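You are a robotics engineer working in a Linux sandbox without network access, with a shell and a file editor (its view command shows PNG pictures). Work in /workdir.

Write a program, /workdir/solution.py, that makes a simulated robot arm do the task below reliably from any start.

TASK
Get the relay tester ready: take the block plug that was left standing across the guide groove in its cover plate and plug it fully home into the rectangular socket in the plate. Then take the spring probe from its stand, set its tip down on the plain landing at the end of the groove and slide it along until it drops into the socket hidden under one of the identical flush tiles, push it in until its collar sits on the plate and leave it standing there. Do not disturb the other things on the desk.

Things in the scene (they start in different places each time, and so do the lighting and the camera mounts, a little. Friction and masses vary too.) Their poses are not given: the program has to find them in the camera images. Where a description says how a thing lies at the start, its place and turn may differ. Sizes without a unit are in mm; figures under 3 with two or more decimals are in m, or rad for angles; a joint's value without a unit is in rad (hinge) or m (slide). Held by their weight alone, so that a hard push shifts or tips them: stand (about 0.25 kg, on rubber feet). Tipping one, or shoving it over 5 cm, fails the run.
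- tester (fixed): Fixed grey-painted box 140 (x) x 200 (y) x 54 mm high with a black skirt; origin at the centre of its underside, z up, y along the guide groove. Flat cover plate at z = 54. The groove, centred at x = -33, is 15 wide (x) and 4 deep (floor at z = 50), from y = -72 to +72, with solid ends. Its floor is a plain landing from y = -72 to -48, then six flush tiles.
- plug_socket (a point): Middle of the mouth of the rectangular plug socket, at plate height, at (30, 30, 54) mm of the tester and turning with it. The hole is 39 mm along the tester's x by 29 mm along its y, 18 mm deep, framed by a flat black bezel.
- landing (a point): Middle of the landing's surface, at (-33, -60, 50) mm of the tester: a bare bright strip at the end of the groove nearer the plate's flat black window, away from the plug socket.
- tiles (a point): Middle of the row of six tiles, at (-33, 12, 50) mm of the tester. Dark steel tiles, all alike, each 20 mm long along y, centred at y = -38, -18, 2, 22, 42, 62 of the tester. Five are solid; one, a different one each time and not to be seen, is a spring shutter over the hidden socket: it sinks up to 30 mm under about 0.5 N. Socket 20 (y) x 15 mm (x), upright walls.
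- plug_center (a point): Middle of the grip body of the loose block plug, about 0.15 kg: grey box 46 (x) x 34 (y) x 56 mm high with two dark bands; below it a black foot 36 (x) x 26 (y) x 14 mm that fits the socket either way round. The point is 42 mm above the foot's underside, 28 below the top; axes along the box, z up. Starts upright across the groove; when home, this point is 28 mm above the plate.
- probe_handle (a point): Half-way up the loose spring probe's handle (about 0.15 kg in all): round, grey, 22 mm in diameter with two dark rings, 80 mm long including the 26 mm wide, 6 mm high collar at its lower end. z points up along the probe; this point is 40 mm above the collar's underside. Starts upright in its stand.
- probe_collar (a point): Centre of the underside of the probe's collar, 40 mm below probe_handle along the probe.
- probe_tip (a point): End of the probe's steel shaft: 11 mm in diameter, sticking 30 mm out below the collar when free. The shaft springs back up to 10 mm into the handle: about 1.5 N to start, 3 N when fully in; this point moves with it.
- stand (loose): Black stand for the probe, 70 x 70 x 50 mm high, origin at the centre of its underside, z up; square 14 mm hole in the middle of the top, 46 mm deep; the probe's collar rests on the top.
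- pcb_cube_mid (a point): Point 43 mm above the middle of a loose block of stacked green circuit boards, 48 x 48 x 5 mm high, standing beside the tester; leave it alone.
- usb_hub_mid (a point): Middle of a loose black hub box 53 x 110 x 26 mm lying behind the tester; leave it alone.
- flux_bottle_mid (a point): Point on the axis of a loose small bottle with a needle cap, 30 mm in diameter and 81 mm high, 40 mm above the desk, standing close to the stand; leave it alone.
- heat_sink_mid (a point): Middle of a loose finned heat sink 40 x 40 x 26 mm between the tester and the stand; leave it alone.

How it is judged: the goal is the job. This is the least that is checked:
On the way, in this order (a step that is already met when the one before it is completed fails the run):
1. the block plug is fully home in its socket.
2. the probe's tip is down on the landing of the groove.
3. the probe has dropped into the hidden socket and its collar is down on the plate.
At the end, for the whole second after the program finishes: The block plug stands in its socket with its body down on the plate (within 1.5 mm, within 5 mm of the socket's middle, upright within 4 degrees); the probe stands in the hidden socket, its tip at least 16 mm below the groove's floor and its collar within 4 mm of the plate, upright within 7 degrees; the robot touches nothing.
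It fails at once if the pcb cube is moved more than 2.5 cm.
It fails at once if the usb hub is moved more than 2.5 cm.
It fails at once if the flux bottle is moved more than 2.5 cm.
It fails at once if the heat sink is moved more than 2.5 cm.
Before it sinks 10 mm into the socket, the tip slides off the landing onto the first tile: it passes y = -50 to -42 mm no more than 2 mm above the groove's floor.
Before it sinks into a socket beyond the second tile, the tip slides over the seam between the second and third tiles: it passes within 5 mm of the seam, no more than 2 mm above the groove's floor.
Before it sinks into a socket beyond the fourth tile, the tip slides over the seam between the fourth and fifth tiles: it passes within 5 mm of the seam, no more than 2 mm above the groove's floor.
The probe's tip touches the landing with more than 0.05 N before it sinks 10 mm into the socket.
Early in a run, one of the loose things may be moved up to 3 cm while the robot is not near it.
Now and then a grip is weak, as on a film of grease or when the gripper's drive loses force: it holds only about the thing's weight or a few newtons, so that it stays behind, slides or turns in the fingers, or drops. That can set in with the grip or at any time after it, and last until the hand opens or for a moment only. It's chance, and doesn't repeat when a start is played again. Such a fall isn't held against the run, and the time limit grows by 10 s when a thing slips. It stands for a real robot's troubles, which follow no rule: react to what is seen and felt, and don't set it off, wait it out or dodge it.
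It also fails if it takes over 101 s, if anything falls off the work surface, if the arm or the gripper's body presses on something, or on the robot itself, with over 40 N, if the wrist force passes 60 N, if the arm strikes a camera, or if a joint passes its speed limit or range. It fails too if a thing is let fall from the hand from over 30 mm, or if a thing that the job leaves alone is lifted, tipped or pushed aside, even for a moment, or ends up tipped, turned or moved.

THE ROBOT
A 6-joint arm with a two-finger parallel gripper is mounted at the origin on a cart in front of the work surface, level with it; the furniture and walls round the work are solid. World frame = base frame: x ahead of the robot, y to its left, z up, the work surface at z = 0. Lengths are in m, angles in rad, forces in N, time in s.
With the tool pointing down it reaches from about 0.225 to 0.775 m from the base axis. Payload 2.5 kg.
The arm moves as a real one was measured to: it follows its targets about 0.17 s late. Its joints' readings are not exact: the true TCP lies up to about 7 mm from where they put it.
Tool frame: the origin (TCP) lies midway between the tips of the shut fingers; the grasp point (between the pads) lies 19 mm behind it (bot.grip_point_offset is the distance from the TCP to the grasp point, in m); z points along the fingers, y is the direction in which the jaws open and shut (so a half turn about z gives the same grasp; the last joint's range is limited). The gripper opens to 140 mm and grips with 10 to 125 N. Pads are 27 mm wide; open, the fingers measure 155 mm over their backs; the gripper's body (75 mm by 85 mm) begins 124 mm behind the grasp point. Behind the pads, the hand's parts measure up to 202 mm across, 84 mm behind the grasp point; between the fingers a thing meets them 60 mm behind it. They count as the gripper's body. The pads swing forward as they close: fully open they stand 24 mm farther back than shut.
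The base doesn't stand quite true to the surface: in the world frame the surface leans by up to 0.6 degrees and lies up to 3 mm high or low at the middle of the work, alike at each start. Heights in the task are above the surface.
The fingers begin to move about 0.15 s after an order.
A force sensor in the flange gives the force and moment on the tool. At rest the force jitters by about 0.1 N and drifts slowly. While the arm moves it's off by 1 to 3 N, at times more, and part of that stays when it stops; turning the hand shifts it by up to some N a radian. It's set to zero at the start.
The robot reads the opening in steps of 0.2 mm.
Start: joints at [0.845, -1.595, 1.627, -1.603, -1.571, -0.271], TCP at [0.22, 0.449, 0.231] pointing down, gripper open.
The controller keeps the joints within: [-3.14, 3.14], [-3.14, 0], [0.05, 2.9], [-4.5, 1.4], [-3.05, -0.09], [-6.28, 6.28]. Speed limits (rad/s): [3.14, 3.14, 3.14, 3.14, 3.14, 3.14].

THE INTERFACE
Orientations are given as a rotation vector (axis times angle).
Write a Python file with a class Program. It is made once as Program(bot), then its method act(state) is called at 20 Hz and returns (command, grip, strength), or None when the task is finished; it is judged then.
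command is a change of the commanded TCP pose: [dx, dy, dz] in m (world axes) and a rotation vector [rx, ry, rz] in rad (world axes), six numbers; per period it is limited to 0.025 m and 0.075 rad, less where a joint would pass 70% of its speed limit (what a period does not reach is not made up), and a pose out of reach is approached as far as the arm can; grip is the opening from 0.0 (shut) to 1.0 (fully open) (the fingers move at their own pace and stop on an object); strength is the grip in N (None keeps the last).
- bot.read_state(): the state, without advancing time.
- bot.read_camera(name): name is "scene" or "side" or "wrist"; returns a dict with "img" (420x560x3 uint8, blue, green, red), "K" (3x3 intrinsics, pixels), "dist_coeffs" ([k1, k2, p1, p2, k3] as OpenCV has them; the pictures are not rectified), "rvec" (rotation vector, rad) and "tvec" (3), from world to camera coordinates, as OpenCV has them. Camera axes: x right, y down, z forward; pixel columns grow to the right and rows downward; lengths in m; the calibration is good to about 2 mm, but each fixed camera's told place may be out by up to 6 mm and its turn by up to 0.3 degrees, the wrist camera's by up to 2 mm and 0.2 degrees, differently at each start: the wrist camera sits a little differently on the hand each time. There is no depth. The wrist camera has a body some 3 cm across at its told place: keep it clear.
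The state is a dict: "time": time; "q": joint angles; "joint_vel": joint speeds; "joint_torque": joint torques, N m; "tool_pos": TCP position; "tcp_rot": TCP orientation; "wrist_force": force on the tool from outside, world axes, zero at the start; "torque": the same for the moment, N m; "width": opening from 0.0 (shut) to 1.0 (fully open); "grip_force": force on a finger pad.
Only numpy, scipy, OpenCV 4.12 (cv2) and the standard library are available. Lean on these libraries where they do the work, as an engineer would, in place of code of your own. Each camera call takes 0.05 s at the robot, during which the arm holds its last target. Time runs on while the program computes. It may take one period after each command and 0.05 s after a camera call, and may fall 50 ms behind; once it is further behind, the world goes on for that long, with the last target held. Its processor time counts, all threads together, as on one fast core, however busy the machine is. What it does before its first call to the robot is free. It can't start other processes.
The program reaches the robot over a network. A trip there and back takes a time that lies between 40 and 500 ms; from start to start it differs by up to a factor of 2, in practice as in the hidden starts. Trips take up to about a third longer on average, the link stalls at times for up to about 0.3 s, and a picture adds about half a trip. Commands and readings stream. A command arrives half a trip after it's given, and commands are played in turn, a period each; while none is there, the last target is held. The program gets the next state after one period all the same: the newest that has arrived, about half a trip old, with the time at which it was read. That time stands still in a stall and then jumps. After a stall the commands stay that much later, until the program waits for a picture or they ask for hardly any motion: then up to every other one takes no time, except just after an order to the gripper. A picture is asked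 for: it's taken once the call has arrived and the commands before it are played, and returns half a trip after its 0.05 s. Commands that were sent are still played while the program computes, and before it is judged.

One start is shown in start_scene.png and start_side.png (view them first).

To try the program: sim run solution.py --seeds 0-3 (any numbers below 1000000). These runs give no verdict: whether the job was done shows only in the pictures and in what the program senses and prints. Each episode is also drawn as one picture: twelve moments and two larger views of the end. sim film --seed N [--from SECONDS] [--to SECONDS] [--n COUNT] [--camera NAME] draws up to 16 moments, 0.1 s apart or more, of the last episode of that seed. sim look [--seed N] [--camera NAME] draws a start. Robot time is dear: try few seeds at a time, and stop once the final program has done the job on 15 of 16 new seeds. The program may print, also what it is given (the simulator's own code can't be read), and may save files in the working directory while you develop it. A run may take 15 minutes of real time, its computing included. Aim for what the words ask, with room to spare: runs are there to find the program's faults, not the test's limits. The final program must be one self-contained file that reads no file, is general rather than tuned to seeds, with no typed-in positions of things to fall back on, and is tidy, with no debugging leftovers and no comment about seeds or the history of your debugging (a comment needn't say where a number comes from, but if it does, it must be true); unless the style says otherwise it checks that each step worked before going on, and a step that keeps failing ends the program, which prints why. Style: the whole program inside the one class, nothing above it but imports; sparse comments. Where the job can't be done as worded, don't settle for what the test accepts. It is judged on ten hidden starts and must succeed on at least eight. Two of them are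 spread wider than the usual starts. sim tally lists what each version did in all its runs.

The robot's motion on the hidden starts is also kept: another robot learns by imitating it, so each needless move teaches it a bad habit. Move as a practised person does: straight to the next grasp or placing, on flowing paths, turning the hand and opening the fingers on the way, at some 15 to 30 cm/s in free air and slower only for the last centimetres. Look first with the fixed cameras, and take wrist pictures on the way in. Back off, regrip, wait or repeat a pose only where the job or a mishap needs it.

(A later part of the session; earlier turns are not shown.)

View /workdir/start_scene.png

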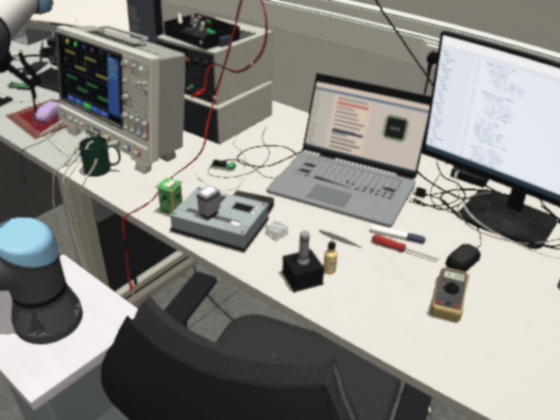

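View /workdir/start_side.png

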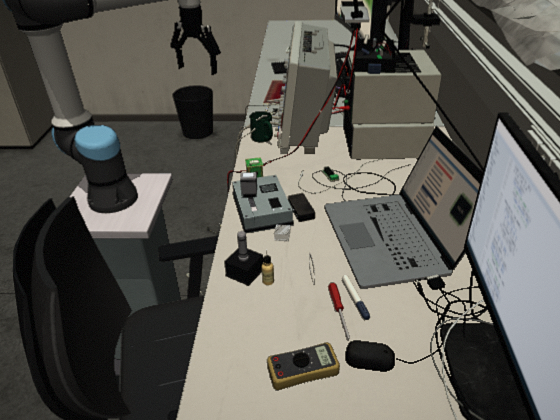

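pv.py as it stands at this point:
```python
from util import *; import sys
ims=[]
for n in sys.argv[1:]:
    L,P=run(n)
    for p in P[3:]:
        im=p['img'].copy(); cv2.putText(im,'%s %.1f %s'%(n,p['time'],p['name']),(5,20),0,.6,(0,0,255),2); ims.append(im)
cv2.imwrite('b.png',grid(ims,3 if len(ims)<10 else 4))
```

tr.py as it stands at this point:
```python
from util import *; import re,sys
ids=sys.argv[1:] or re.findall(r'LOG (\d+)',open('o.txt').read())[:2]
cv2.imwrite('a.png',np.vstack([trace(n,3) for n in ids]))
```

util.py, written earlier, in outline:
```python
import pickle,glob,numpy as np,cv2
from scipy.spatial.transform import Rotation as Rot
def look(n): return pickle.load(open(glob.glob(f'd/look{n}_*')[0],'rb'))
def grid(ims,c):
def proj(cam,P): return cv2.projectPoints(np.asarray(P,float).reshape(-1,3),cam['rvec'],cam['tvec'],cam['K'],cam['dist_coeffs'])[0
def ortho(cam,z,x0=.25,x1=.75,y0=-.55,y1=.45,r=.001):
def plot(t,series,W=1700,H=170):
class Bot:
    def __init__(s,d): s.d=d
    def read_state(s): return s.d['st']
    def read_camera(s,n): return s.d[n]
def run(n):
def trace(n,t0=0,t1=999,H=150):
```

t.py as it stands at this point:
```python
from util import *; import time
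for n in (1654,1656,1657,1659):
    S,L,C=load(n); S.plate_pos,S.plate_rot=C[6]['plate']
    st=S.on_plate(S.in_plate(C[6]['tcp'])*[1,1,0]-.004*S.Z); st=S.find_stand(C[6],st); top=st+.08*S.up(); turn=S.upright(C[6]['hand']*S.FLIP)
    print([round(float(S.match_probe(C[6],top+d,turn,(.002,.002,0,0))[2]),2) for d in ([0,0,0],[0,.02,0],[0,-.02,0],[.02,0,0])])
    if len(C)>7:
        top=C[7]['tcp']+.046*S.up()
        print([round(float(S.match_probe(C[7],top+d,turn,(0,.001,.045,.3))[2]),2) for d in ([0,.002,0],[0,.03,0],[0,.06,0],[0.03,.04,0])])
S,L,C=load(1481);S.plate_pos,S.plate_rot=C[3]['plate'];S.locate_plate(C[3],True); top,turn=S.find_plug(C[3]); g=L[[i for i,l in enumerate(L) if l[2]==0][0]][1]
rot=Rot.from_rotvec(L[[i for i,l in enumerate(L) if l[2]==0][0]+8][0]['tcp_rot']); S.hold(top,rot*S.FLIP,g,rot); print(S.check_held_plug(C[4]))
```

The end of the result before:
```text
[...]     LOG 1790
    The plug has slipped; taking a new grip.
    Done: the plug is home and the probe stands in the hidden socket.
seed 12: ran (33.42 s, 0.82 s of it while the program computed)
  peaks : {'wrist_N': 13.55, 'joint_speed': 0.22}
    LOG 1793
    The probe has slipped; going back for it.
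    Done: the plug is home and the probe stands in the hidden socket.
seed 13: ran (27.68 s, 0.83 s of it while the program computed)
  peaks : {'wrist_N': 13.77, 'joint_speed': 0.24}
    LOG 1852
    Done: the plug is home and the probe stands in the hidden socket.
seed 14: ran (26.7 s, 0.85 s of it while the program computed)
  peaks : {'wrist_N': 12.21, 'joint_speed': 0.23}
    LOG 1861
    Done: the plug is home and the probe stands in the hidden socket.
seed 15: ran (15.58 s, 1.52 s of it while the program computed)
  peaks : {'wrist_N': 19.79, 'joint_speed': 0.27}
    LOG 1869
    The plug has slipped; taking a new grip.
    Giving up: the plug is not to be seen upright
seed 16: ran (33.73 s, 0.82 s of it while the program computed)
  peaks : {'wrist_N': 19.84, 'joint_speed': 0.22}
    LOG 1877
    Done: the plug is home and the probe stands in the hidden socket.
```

```bash
cd /workdir; awk '/^seed/{p=($2=="9:"||$2=="11:"||$2=="12:"||$2=="15:"||$2=="16:")} p' o.txt | cut -c1-150; python3 pv.py 1869 1791; python3 tr.py 1869 1791
```

View /workdir/b.png

View /workdir/a.png

```text
seed 9: ran (38.51 s, 0.8 s of it while the program computed)
  peaks (forces smoothed over 0.04 s; joint_speed as a share of its limit): {'wrist_N': 10.1, 'joint_speed': 0.22}
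  printed:
    LOG 1791
    plate 0.88 [0.518  0.0156 0.0563] [-0.65 -1.   15.31]
    plug 4.3917 False [-0.0329 -0.0147  0.07  ] [-0.   0.  -5.9]
    plate 0.84 [0.5173 0.0157 0.0565] [-0.69 -1.03 15.31]
    held 1.0 [-0.0005  0.0024 -0.0001]
    plug 6.6 True [-0.033  -0.0174  0.0771] [ 0.   0.1 -5.5]
    insert True -0.0001308339451053543 7.431647380398978
    plate 0.6 [0.5178 0.0164 0.0564] [-0.71 -1.04 15.25]
    held 0.95 [ 0.0001  0.     -0.0001]
    plug 9.625 True [0.0296 0.0294 0.0561] [ 0.  -0.   0.1]
    stand 0.8 [ 0.558  -0.4286  0.0563] [ 0.0071 -0.0076  0.0001]
    in stand 0.4998663 [ 3.74103818e-05  5.28409071e-04 -3.05233508e-06]
    plate 0.76 [0.5176 0.0155 0.056 ] [-0.77 -1.05 15.26]
    probe 0.66 [-0.0029 -0.0003  0.0036] [ 0.   -8.38 -0.  ]
    touch True 0.0006885326961352508
    plate 0.81 [0.5184 0.0168 0.0568] [-0.71 -1.09 15.35]
    probe 0.61 [ 0.0035  0.0003 -0.0051] [0.   8.59 0.  ]
    mishap 29.6583 [-0.04631493  0.06308996 -0.00493494]
    The socket was missed; sliding again.
    touch True 0.0007396028441460793
    drop -0.04405329272532063 -0.038999999999999965 2.6801374468372803 [-0.42930373 -0.28126199  1.40537424]
    seat True -4.337828243226449e-05
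    plate 0.75 [0.5176 0.0155 0.0564] [-0.73 -1.08 15.28]
    final 0.68340504 [-0.03203999 -0.03699881  0.08000066] 0.0003977664231103874
    Done: the plug is home and the probe stands in the hidden socket.
seed 11: ran (32.69 s, 1.08 s of it while the program computed)
  peaks (forces smoothed over 0.04 s; joint_speed as a share of its limit): {'wrist_N': 14.32, 'joint_speed': 0.25}
  printed:
    LOG 1790
    plate 0.9 [ 0.4822 -0.0684  0.0547] [ -0.6   -1.   -16.02]
    plug 4.8083 False [-0.0318 -0.0371  0.0756] [-0.6  1.1 -2.5]
    plate 0.8 [ 0.4819 -0.0675  0.0555] [ -0.61  -1.03 -15.98]
    held 0.5 [0.0025 0.003  0.0001]
    plug 7.2167 False [-0.0333 -0.0402  0.07  ] [ 0.  -0.  -2.1]
    The plug has slipped; taking a new grip.
    plate 0.77 [ 0.4819 -0.0675  0.0551] [ -0.6   -1.08 -15.98]
    plug 8.5417 False [-0.0335 -0.0411  0.07  ] [ 0.  -0.  -2.2]
    plate 0.87 [ 0.4818 -0.0675  0.0554] [ -0.61  -1.09 -15.98]
    held 1.0 [ 0.0004  0.0022 -0.0001]
    plug 10.1417 True [-0.0332 -0.0433  0.077 ] [ 0.   0.  -2.6]
    insert True 0.00012970662194086024 7.7374535779071785
    plate 0.64 [ 0.4823 -0.0671  0.0549] [ -0.59  -1.13 -15.97]
    held 1.0 [ 0.      0.     -0.0001]
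    plug 13.2583 True [0.0301 0.0295 0.0566] [-0.  -0.   0.1]
    stand 1.0 [ 0.4777 -0.3286  0.053 ] [ 0.0058 -0.0057 -0.0017]
    in stand 0.45566466 [ 6.88172096e-05  2.40328013e-04 -2.57642860e-06]
    plate 0.76 [ 0.4815 -0.0672  0.0547] [ -0.6   -1.13 -15.95]
    probe 0.75 [-0.0001  0.     -0.0004] [ 0.   -0.21  0.  ]
    touch True 0.0008698269719532481
    drop 0.016966919393308858 0.022332519531250084 2.5345414876924774 [0.18218095 0.346364   0.98038375]
    seat True 0.0001863593981615367
    plate 0.75 [ 0.4823 -0.0675  0.056 ] [ -0.6   -1.13 -15.91]
    final 0.78699785 [-0.03387265  0.02175053  0.07999738] 0.003742739753491297
    Done: the plug is home and the probe stands in the hidden socket.
seed 12: ran (33.42 s, 0.82 s of it while the program computed)
  peaks (forces smoothed over 0.04 s; joint_speed as a share of its limit): {'wrist_N': 13.55, 'joint_speed': 0.22}
  printed:
    LOG 1793
    plate 0.72 [0.5065 0.0382 0.0573] [ -0.31  -0.97 -10.83]
    plug 4.05 False [-0.0328  0.0288  0.07  ] [ -0.1   0.  -12.6]
    plate 0.69 [0.506  0.0382 0.0575] [ -0.23  -1.   -10.84]
    held 1.0 [-0.0004  0.0013  0.0001]
    plug 6.1667 True [-0.0329  0.0279  0.0768] [ -0.1   0.  -12.6]
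    insert True -0.00029858357613764963 5.178436921423697
    plate 0.67 [0.5062 0.0381 0.0566] [ -0.27  -1.09 -10.85]
    held 1.0 [-0.     -0.      0.0001]
    plug 9.075 True [0.0299 0.03   0.0565] [0.  0.1 0. ]
    stand 0.79 [ 0.4566 -0.3601  0.0549] [ 0.0057 -0.0011  0.0001]
    in stand 0.5133086 [0. 0. 0.]
    The probe has slipped; going back for it.
    stand 0.79 [ 0.4568 -0.3604  0.0549] [ 0.0001 -0.0003 -0.    ]
    in stand 0.5154445 [-7.76792484e-05  5.23983062e-04 -5.71705473e-06]
    plate 0.77 [0.506  0.0373 0.0573] [ -0.25  -1.07 -10.88]
    probe 0.75 [-0.0001 -0.0003 -0.0015] [ 0.   -0.21  0.  ]
    touch True 0.0008652010257420779
    drop 0.01768102009879431 0.02252031250000002 2.803209393648956 [0.2623545  1.95998941 1.35120432]
    seat True 0.00022505196275406702
    plate 0.75 [0.5063 0.0381 0.0572] [ -0.22  -1.08 -10.87]
    final 0.73586136 [-0.03326135  0.02125004  0.08000048] 0.0003965309598063523
    Done: the plug is home and the probe stands in the hidden socket.
seed 15: ran (15.58 s, 1.52 s of it while the program computed)
  peaks (forces smoothed over 0.04 s; joint_speed as a share of its limit): {'wrist_N': 19.79, 'joint_speed': 0.27}
  printed:
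    LOG 1869
    plate 0.8 [ 0.4998 -0.0796  0.0574] [ -0.55  -0.85 -15.49]
    plug 4.9167 False [-0.0336 -0.0113  0.07  ] [-0.1  0.  -8.4]
    plate 0.84 [ 0.4996 -0.0789  0.0581] [ -0.51  -0.92 -15.44]
    held 1.0 [-0.0002 -0.0003 -0.    ]
    plug 7.2333 True [-0.0335 -0.0114  0.0766] [-0.1  0.1 -8.5]
    insert True 0.017706252605002932 8.131122577198969
    plate 0.63 [ 0.4996 -0.0785  0.0574] [ -0.49  -0.93 -15.43]
    held 0.69 [ 0.0024 -0.0003 -0.    ]
    plug 9.1333 False [0.0302 0.0294 0.0661] [-0.2  7.9  0. ]
    The plug has slipped; taking a new grip.
    plate 0.76 [ 0.4996 -0.0786  0.058 ] [ -0.43  -0.94 -15.42]
    plug 10.6917 False [0.0392 0.03   0.0416] [-0.5 -0.7 -0.3]
    plate 0.62 [ 0.4999 -0.0786  0.0579] [ -0.4   -0.95 -15.45]
    Giving up: the plug is not to be seen upright
seed 16: ran (33.73 s, 0.82 s of it while the program computed)
  peaks (forces smoothed over 0.04 s; joint_speed as a share of its limit): {'wrist_N': 19.84, 'joint_speed': 0.22}
  printed:
    LOG 1877
    plate 0.82 [ 0.5207 -0.0313  0.0572] [-0.63 -0.89 -4.99]
    plug 4.725 False [-0.0326  0.0189  0.07  ] [  0.1  -0.  -12.1]
    plate 0.83 [ 0.5204 -0.0308  0.0575] [-0.61 -0.93 -5.  ]
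    held 0.98 [-0.0004  0.0013 -0.    ]
    plug 7.05 True [-0.0329  0.0173  0.0769] [  0.    0.  -11.8]
    insert True -9.844616332106872e-05 4.021443153449762
    plate 0.61 [ 0.5207 -0.0309  0.057 ] [-0.66 -0.98 -5.03]
    held 0.97 [ 0. -0. -0.]
    plug 10.5333 True [0.03   0.03   0.0563] [ 0. -0.  0.]
    stand 0.95 [ 0.4294 -0.436   0.0567] [-0.0004 -0.0001 -0.0002]
    in stand 0.49477988 [ 1.52330205e-04 -2.64359647e-04  5.87245809e-06]
    plate 0.77 [ 0.5203 -0.032   0.0568] [-0.66 -1.01 -5.09]
    probe 0.62 [-0.      0.      0.0011] [0. 0. 0.]
    touch True 0.00026095794501126545
    drop 0.03765738186737627 0.043697742462158226 2.3833950306026255 [-0.32406098  0.07417766  1.0604886 ]
    seat True 0.0006577049233230192
    plate 0.74 [ 0.5208 -0.0309  0.0578] [-0.67 -1.02 -5.01]
    final 0.6899977 [-0.03291336  0.04049988  0.08000022] 0.003658459463652127
    Done: the plug is home and the probe stands in the hidden socket.
```

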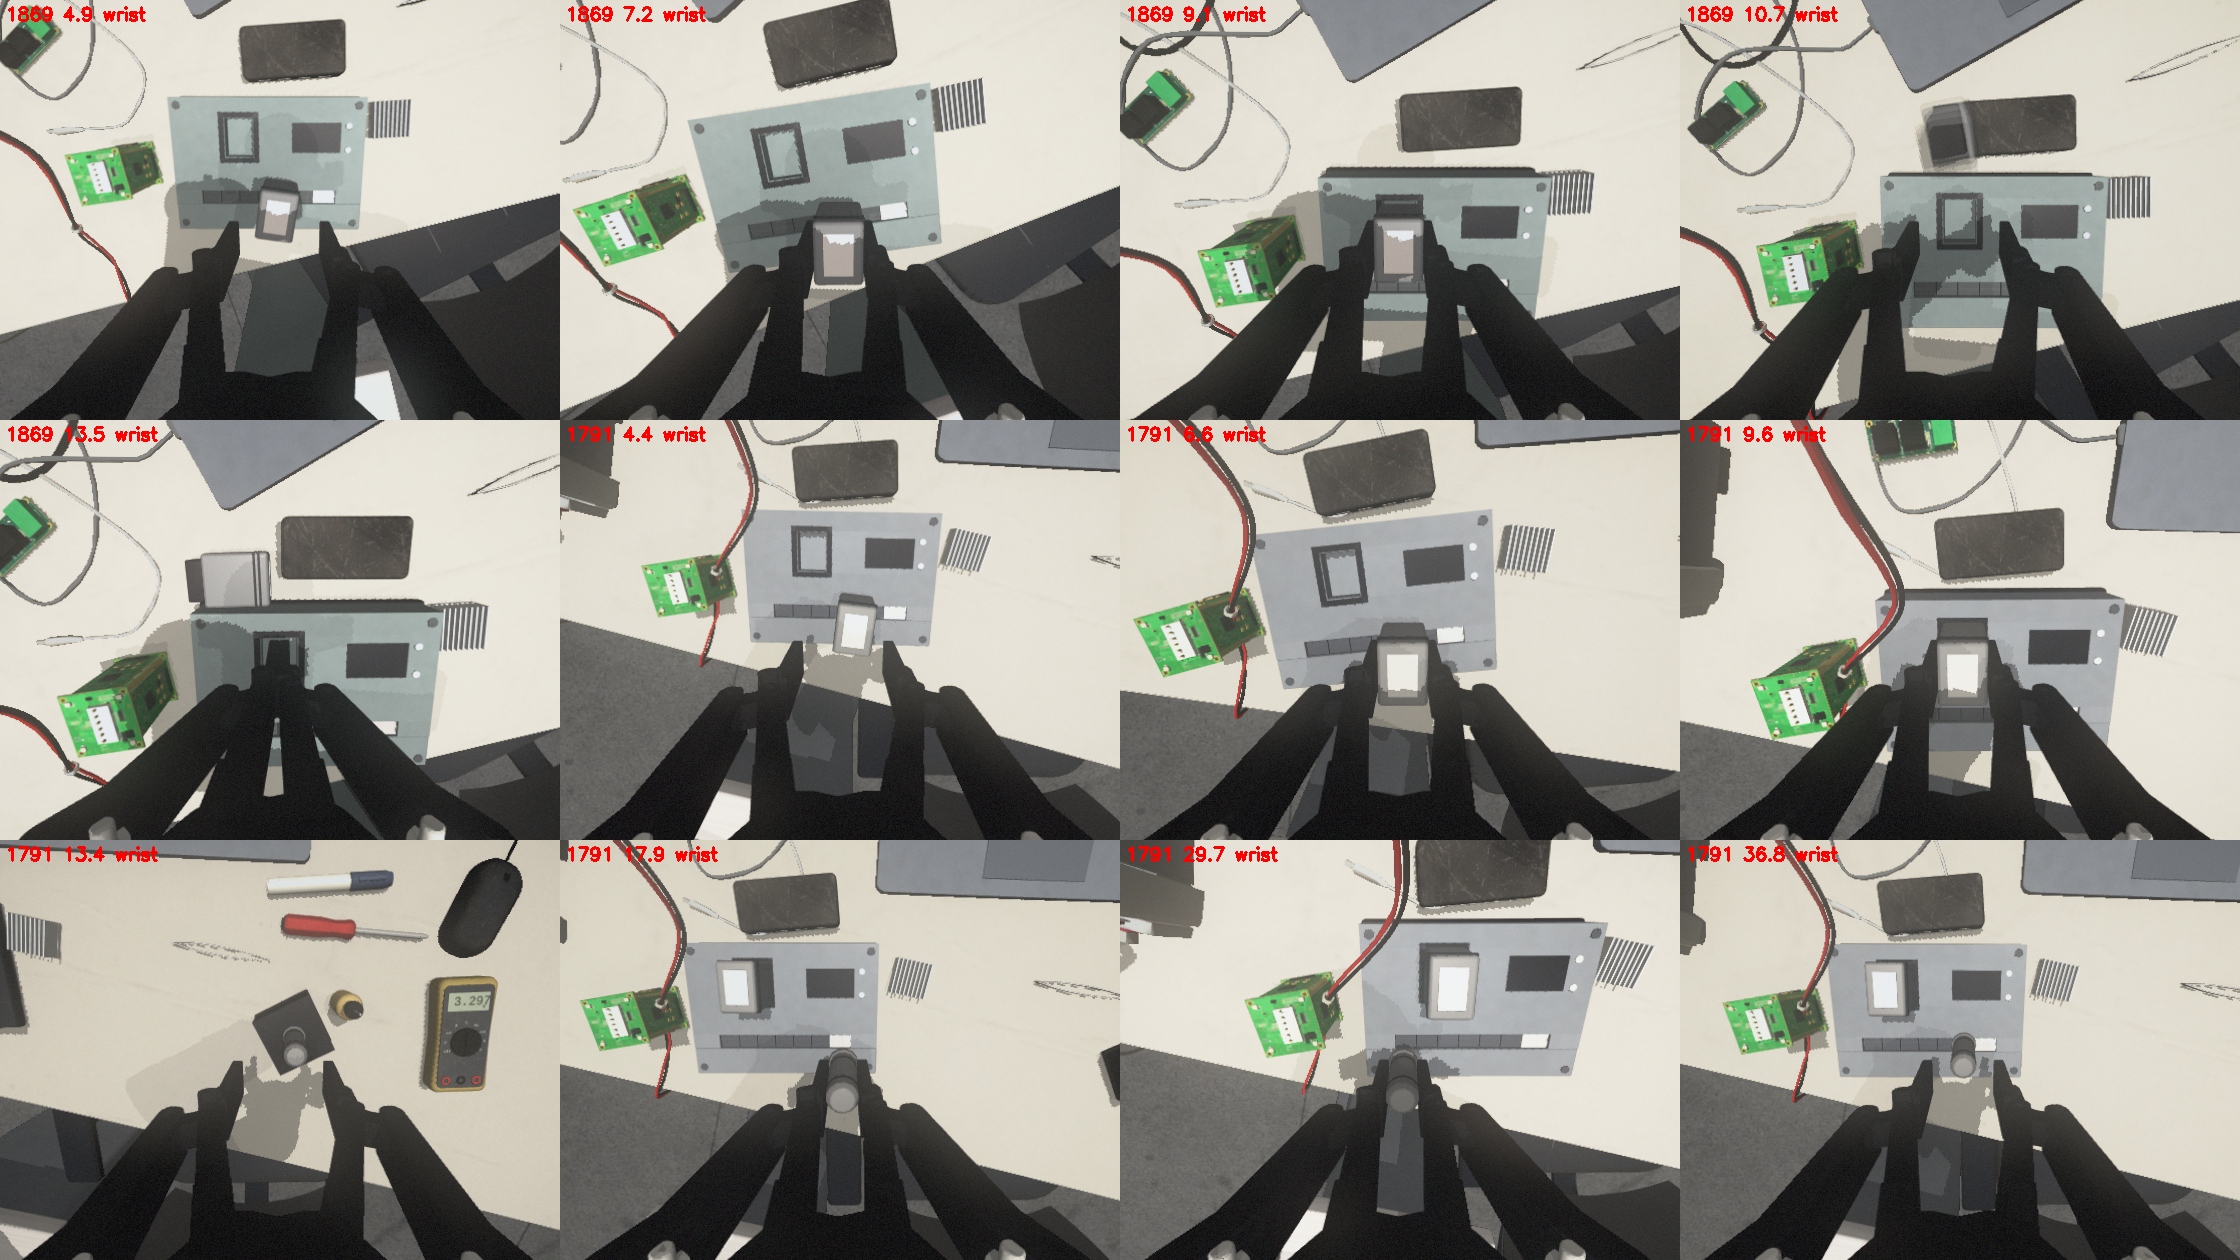

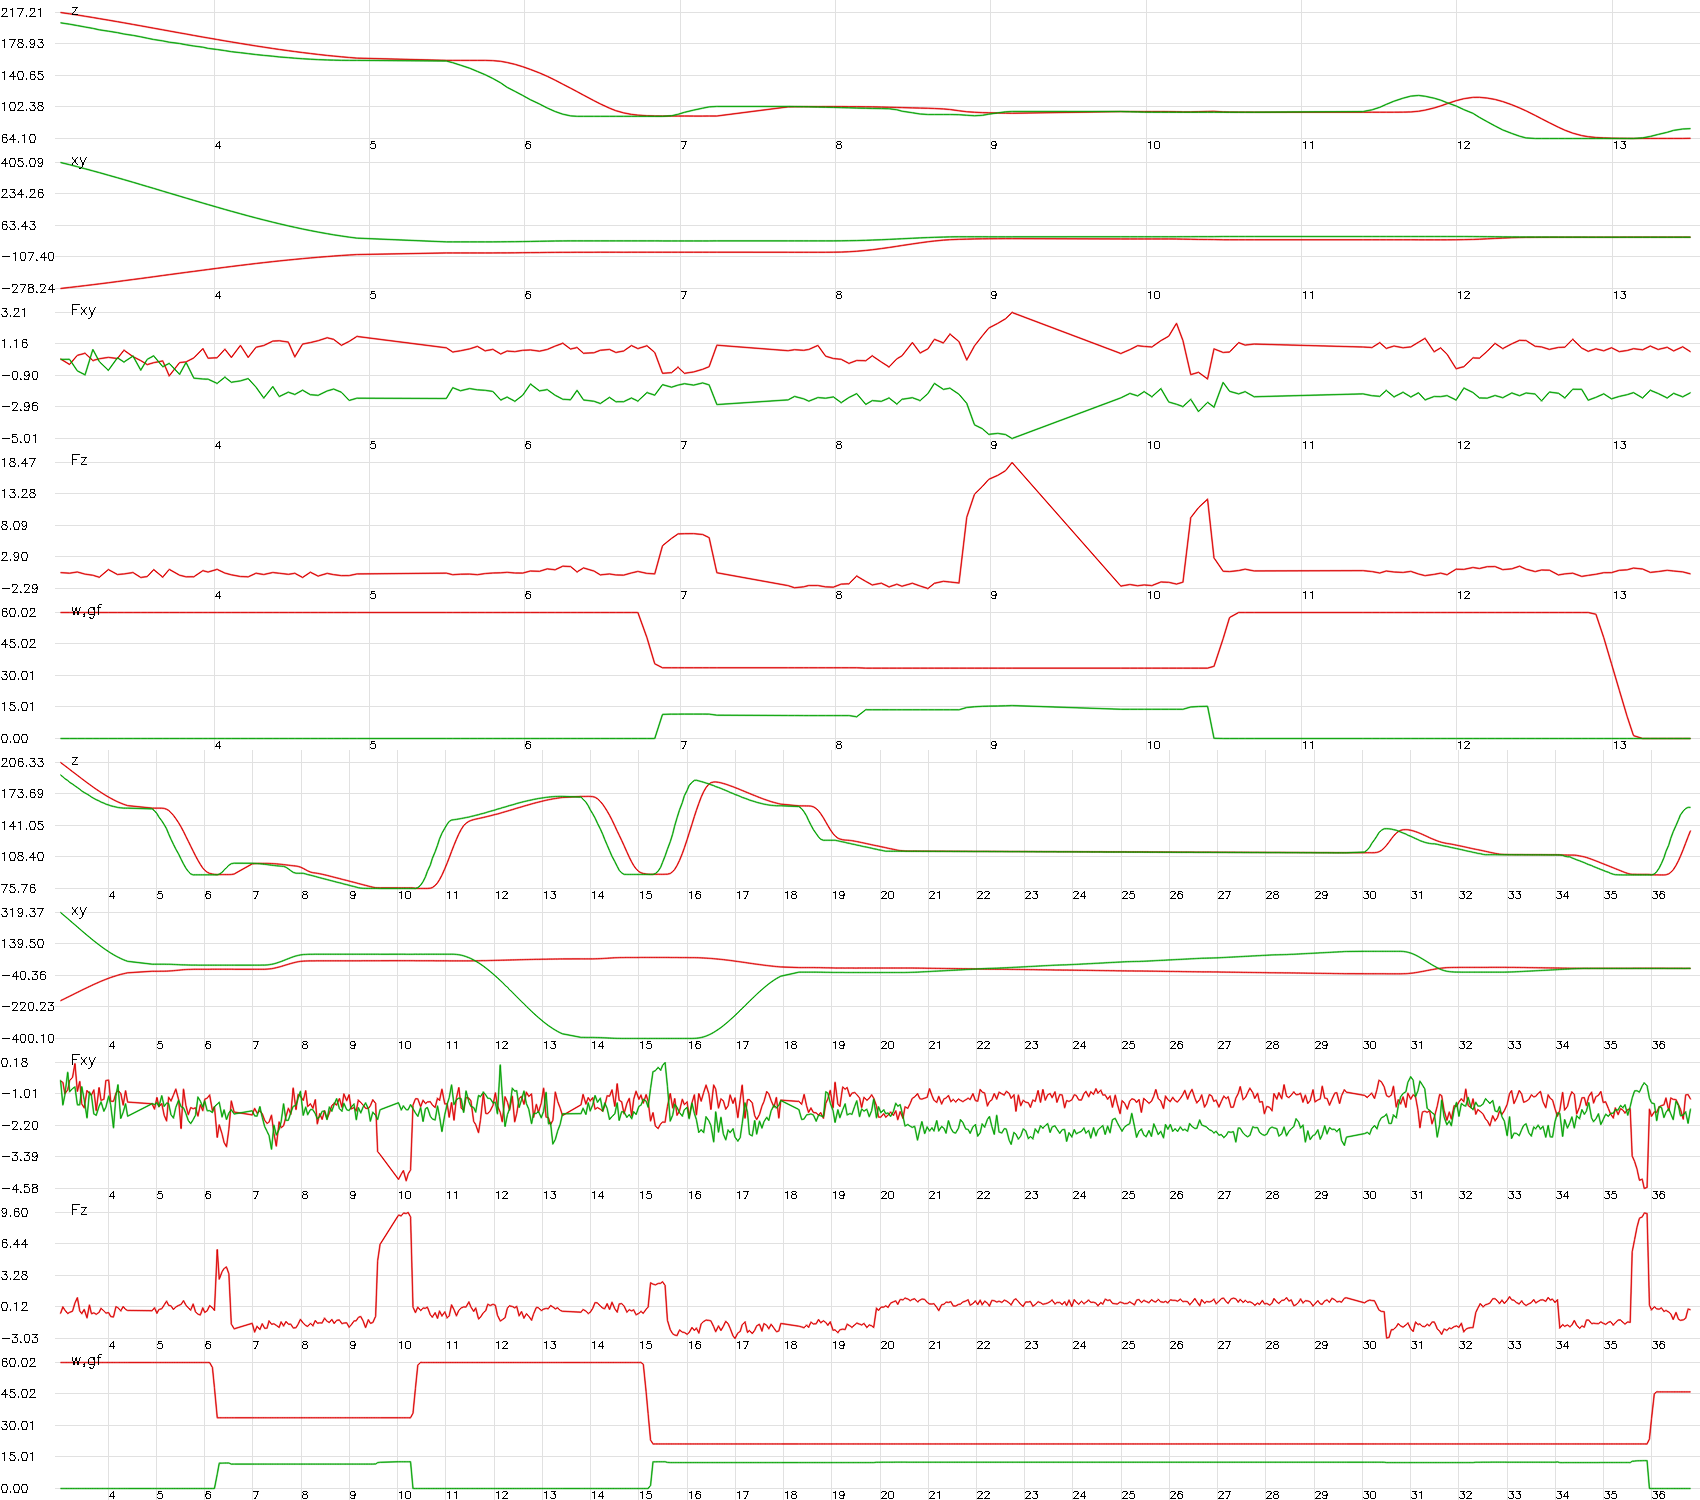

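```bash
cd /workdir; cat > t.py <<'E'
from util import *
L,P=run(1869)
for s,c,o in L:
    if 7.9<s['time']<9.2: print('%.2f'%s['time'],(s['tool_pos']-L[[i for i,l in enumerate(L) if l[0]['time']>9.1][0]][1])*1000,s['wrist_force'].round(1),round(s['grip_force'],1))
g=lambda im:(255*(im/255.)**.6).astype(np.uint8)
z=lambda n,k,x=235,y=180: g(cv2.resize(run(n)[1][k]['img'][y:y+120,x:x+90],None,fx=5,fy=5,interpolation=cv2.INTER_CUBIC))
cv2.imwrite('a.png',grid([z(1869,4),z(1869,5),z(1790,3,y=150),z(1790,4),z(1791,7),z(1791,8),z(1790,-2),z(1877,7),z(1877,4),z(1877,5),z(1852,4),z(1861,4)],4))
E
python3 t.py
```

View /workdir/a.png

```text
7.93 [-72.2811 -22.2681   5.903 ] [ 0.4 -2.4 -2. ] 10.9
7.98 [-72.0838 -22.2002   5.8951] [ 0.2 -2.3 -2.1] 10.9
8.03 [-71.3211 -21.9518   5.8899] [ 0.2 -2.7 -1.6] 10.9
8.08 [-69.68   -21.4478   5.8047] [-0.1 -2.3 -1.5] 10.9
8.13 [-66.9733 -20.6435   5.7977] [ 0.1 -2.1 -0.2] 10.4
8.19 [-62.6405 -19.2698   5.632 ] [ 0.1 -2.8 -1.1] 13.7
8.23 [-58.7285 -18.0714   5.5282] [ 0.4 -2.5 -1.7] 13.7
8.29 [-52.4095 -16.0909   5.3106] [-0.  -2.6 -1.4] 13.7
8.34 [-46.3958 -14.2177   5.0975] [-0.3 -2.4 -2. ] 13.7
8.39 [-40.0313 -12.2063   4.8664] [ 0.2 -2.8 -1.6] 13.7
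8.43 [-35.7047 -10.8381   4.6928] [ 0.4 -2.5 -1.9] 13.7
8.49 [-27.1111  -8.1203   4.3616] [ 1.2 -2.3 -1.4] 13.7
8.54 [-21.0063  -6.1469   4.0968] [ 0.6 -2.5 -1.9] 13.7
8.59 [-15.4226  -4.3331   3.8431] [ 0.8 -2.1 -2.3] 13.7
8.63 [-11.3083  -3.0168   3.6087] [ 1.5 -1.4 -1.4] 13.7
8.69 [-6.6572 -1.5197  3.0551] [ 1.2 -1.8 -1.1] 13.7
8.73 [-4.2825 -0.7496  2.3198] [ 1.8 -1.7 -1.2] 13.7
8.79 [-2.2003 -0.0547  0.8366] [ 1.3 -2.1 -1.4] 13.7
8.84 [-1.0415  0.1248 -0.3472] [ 0.1 -2.7  9.5] 14.7
8.89 [ 0.013  -0.0129 -0.9998] [ 1.  -4.1 13.2] 15.1
8.94 [ 0.6589 -0.0995 -1.4633] [ 1.7 -4.4 14.5] 15.3
8.98 [ 0.9925 -0.1623 -1.7057] [ 2.2 -4.7 15.7] 15.4
9.04 [ 1.2498 -0.2124 -1.8976] [ 2.5 -4.7 16.4] 15.5
9.09 [ 1.4029 -0.2398 -2.0444] [ 2.8 -4.8 17.1] 15.6
9.13 [ 1.5336 -0.2925 -2.2097] [ 3.2 -5.  18.5] 15.7
```

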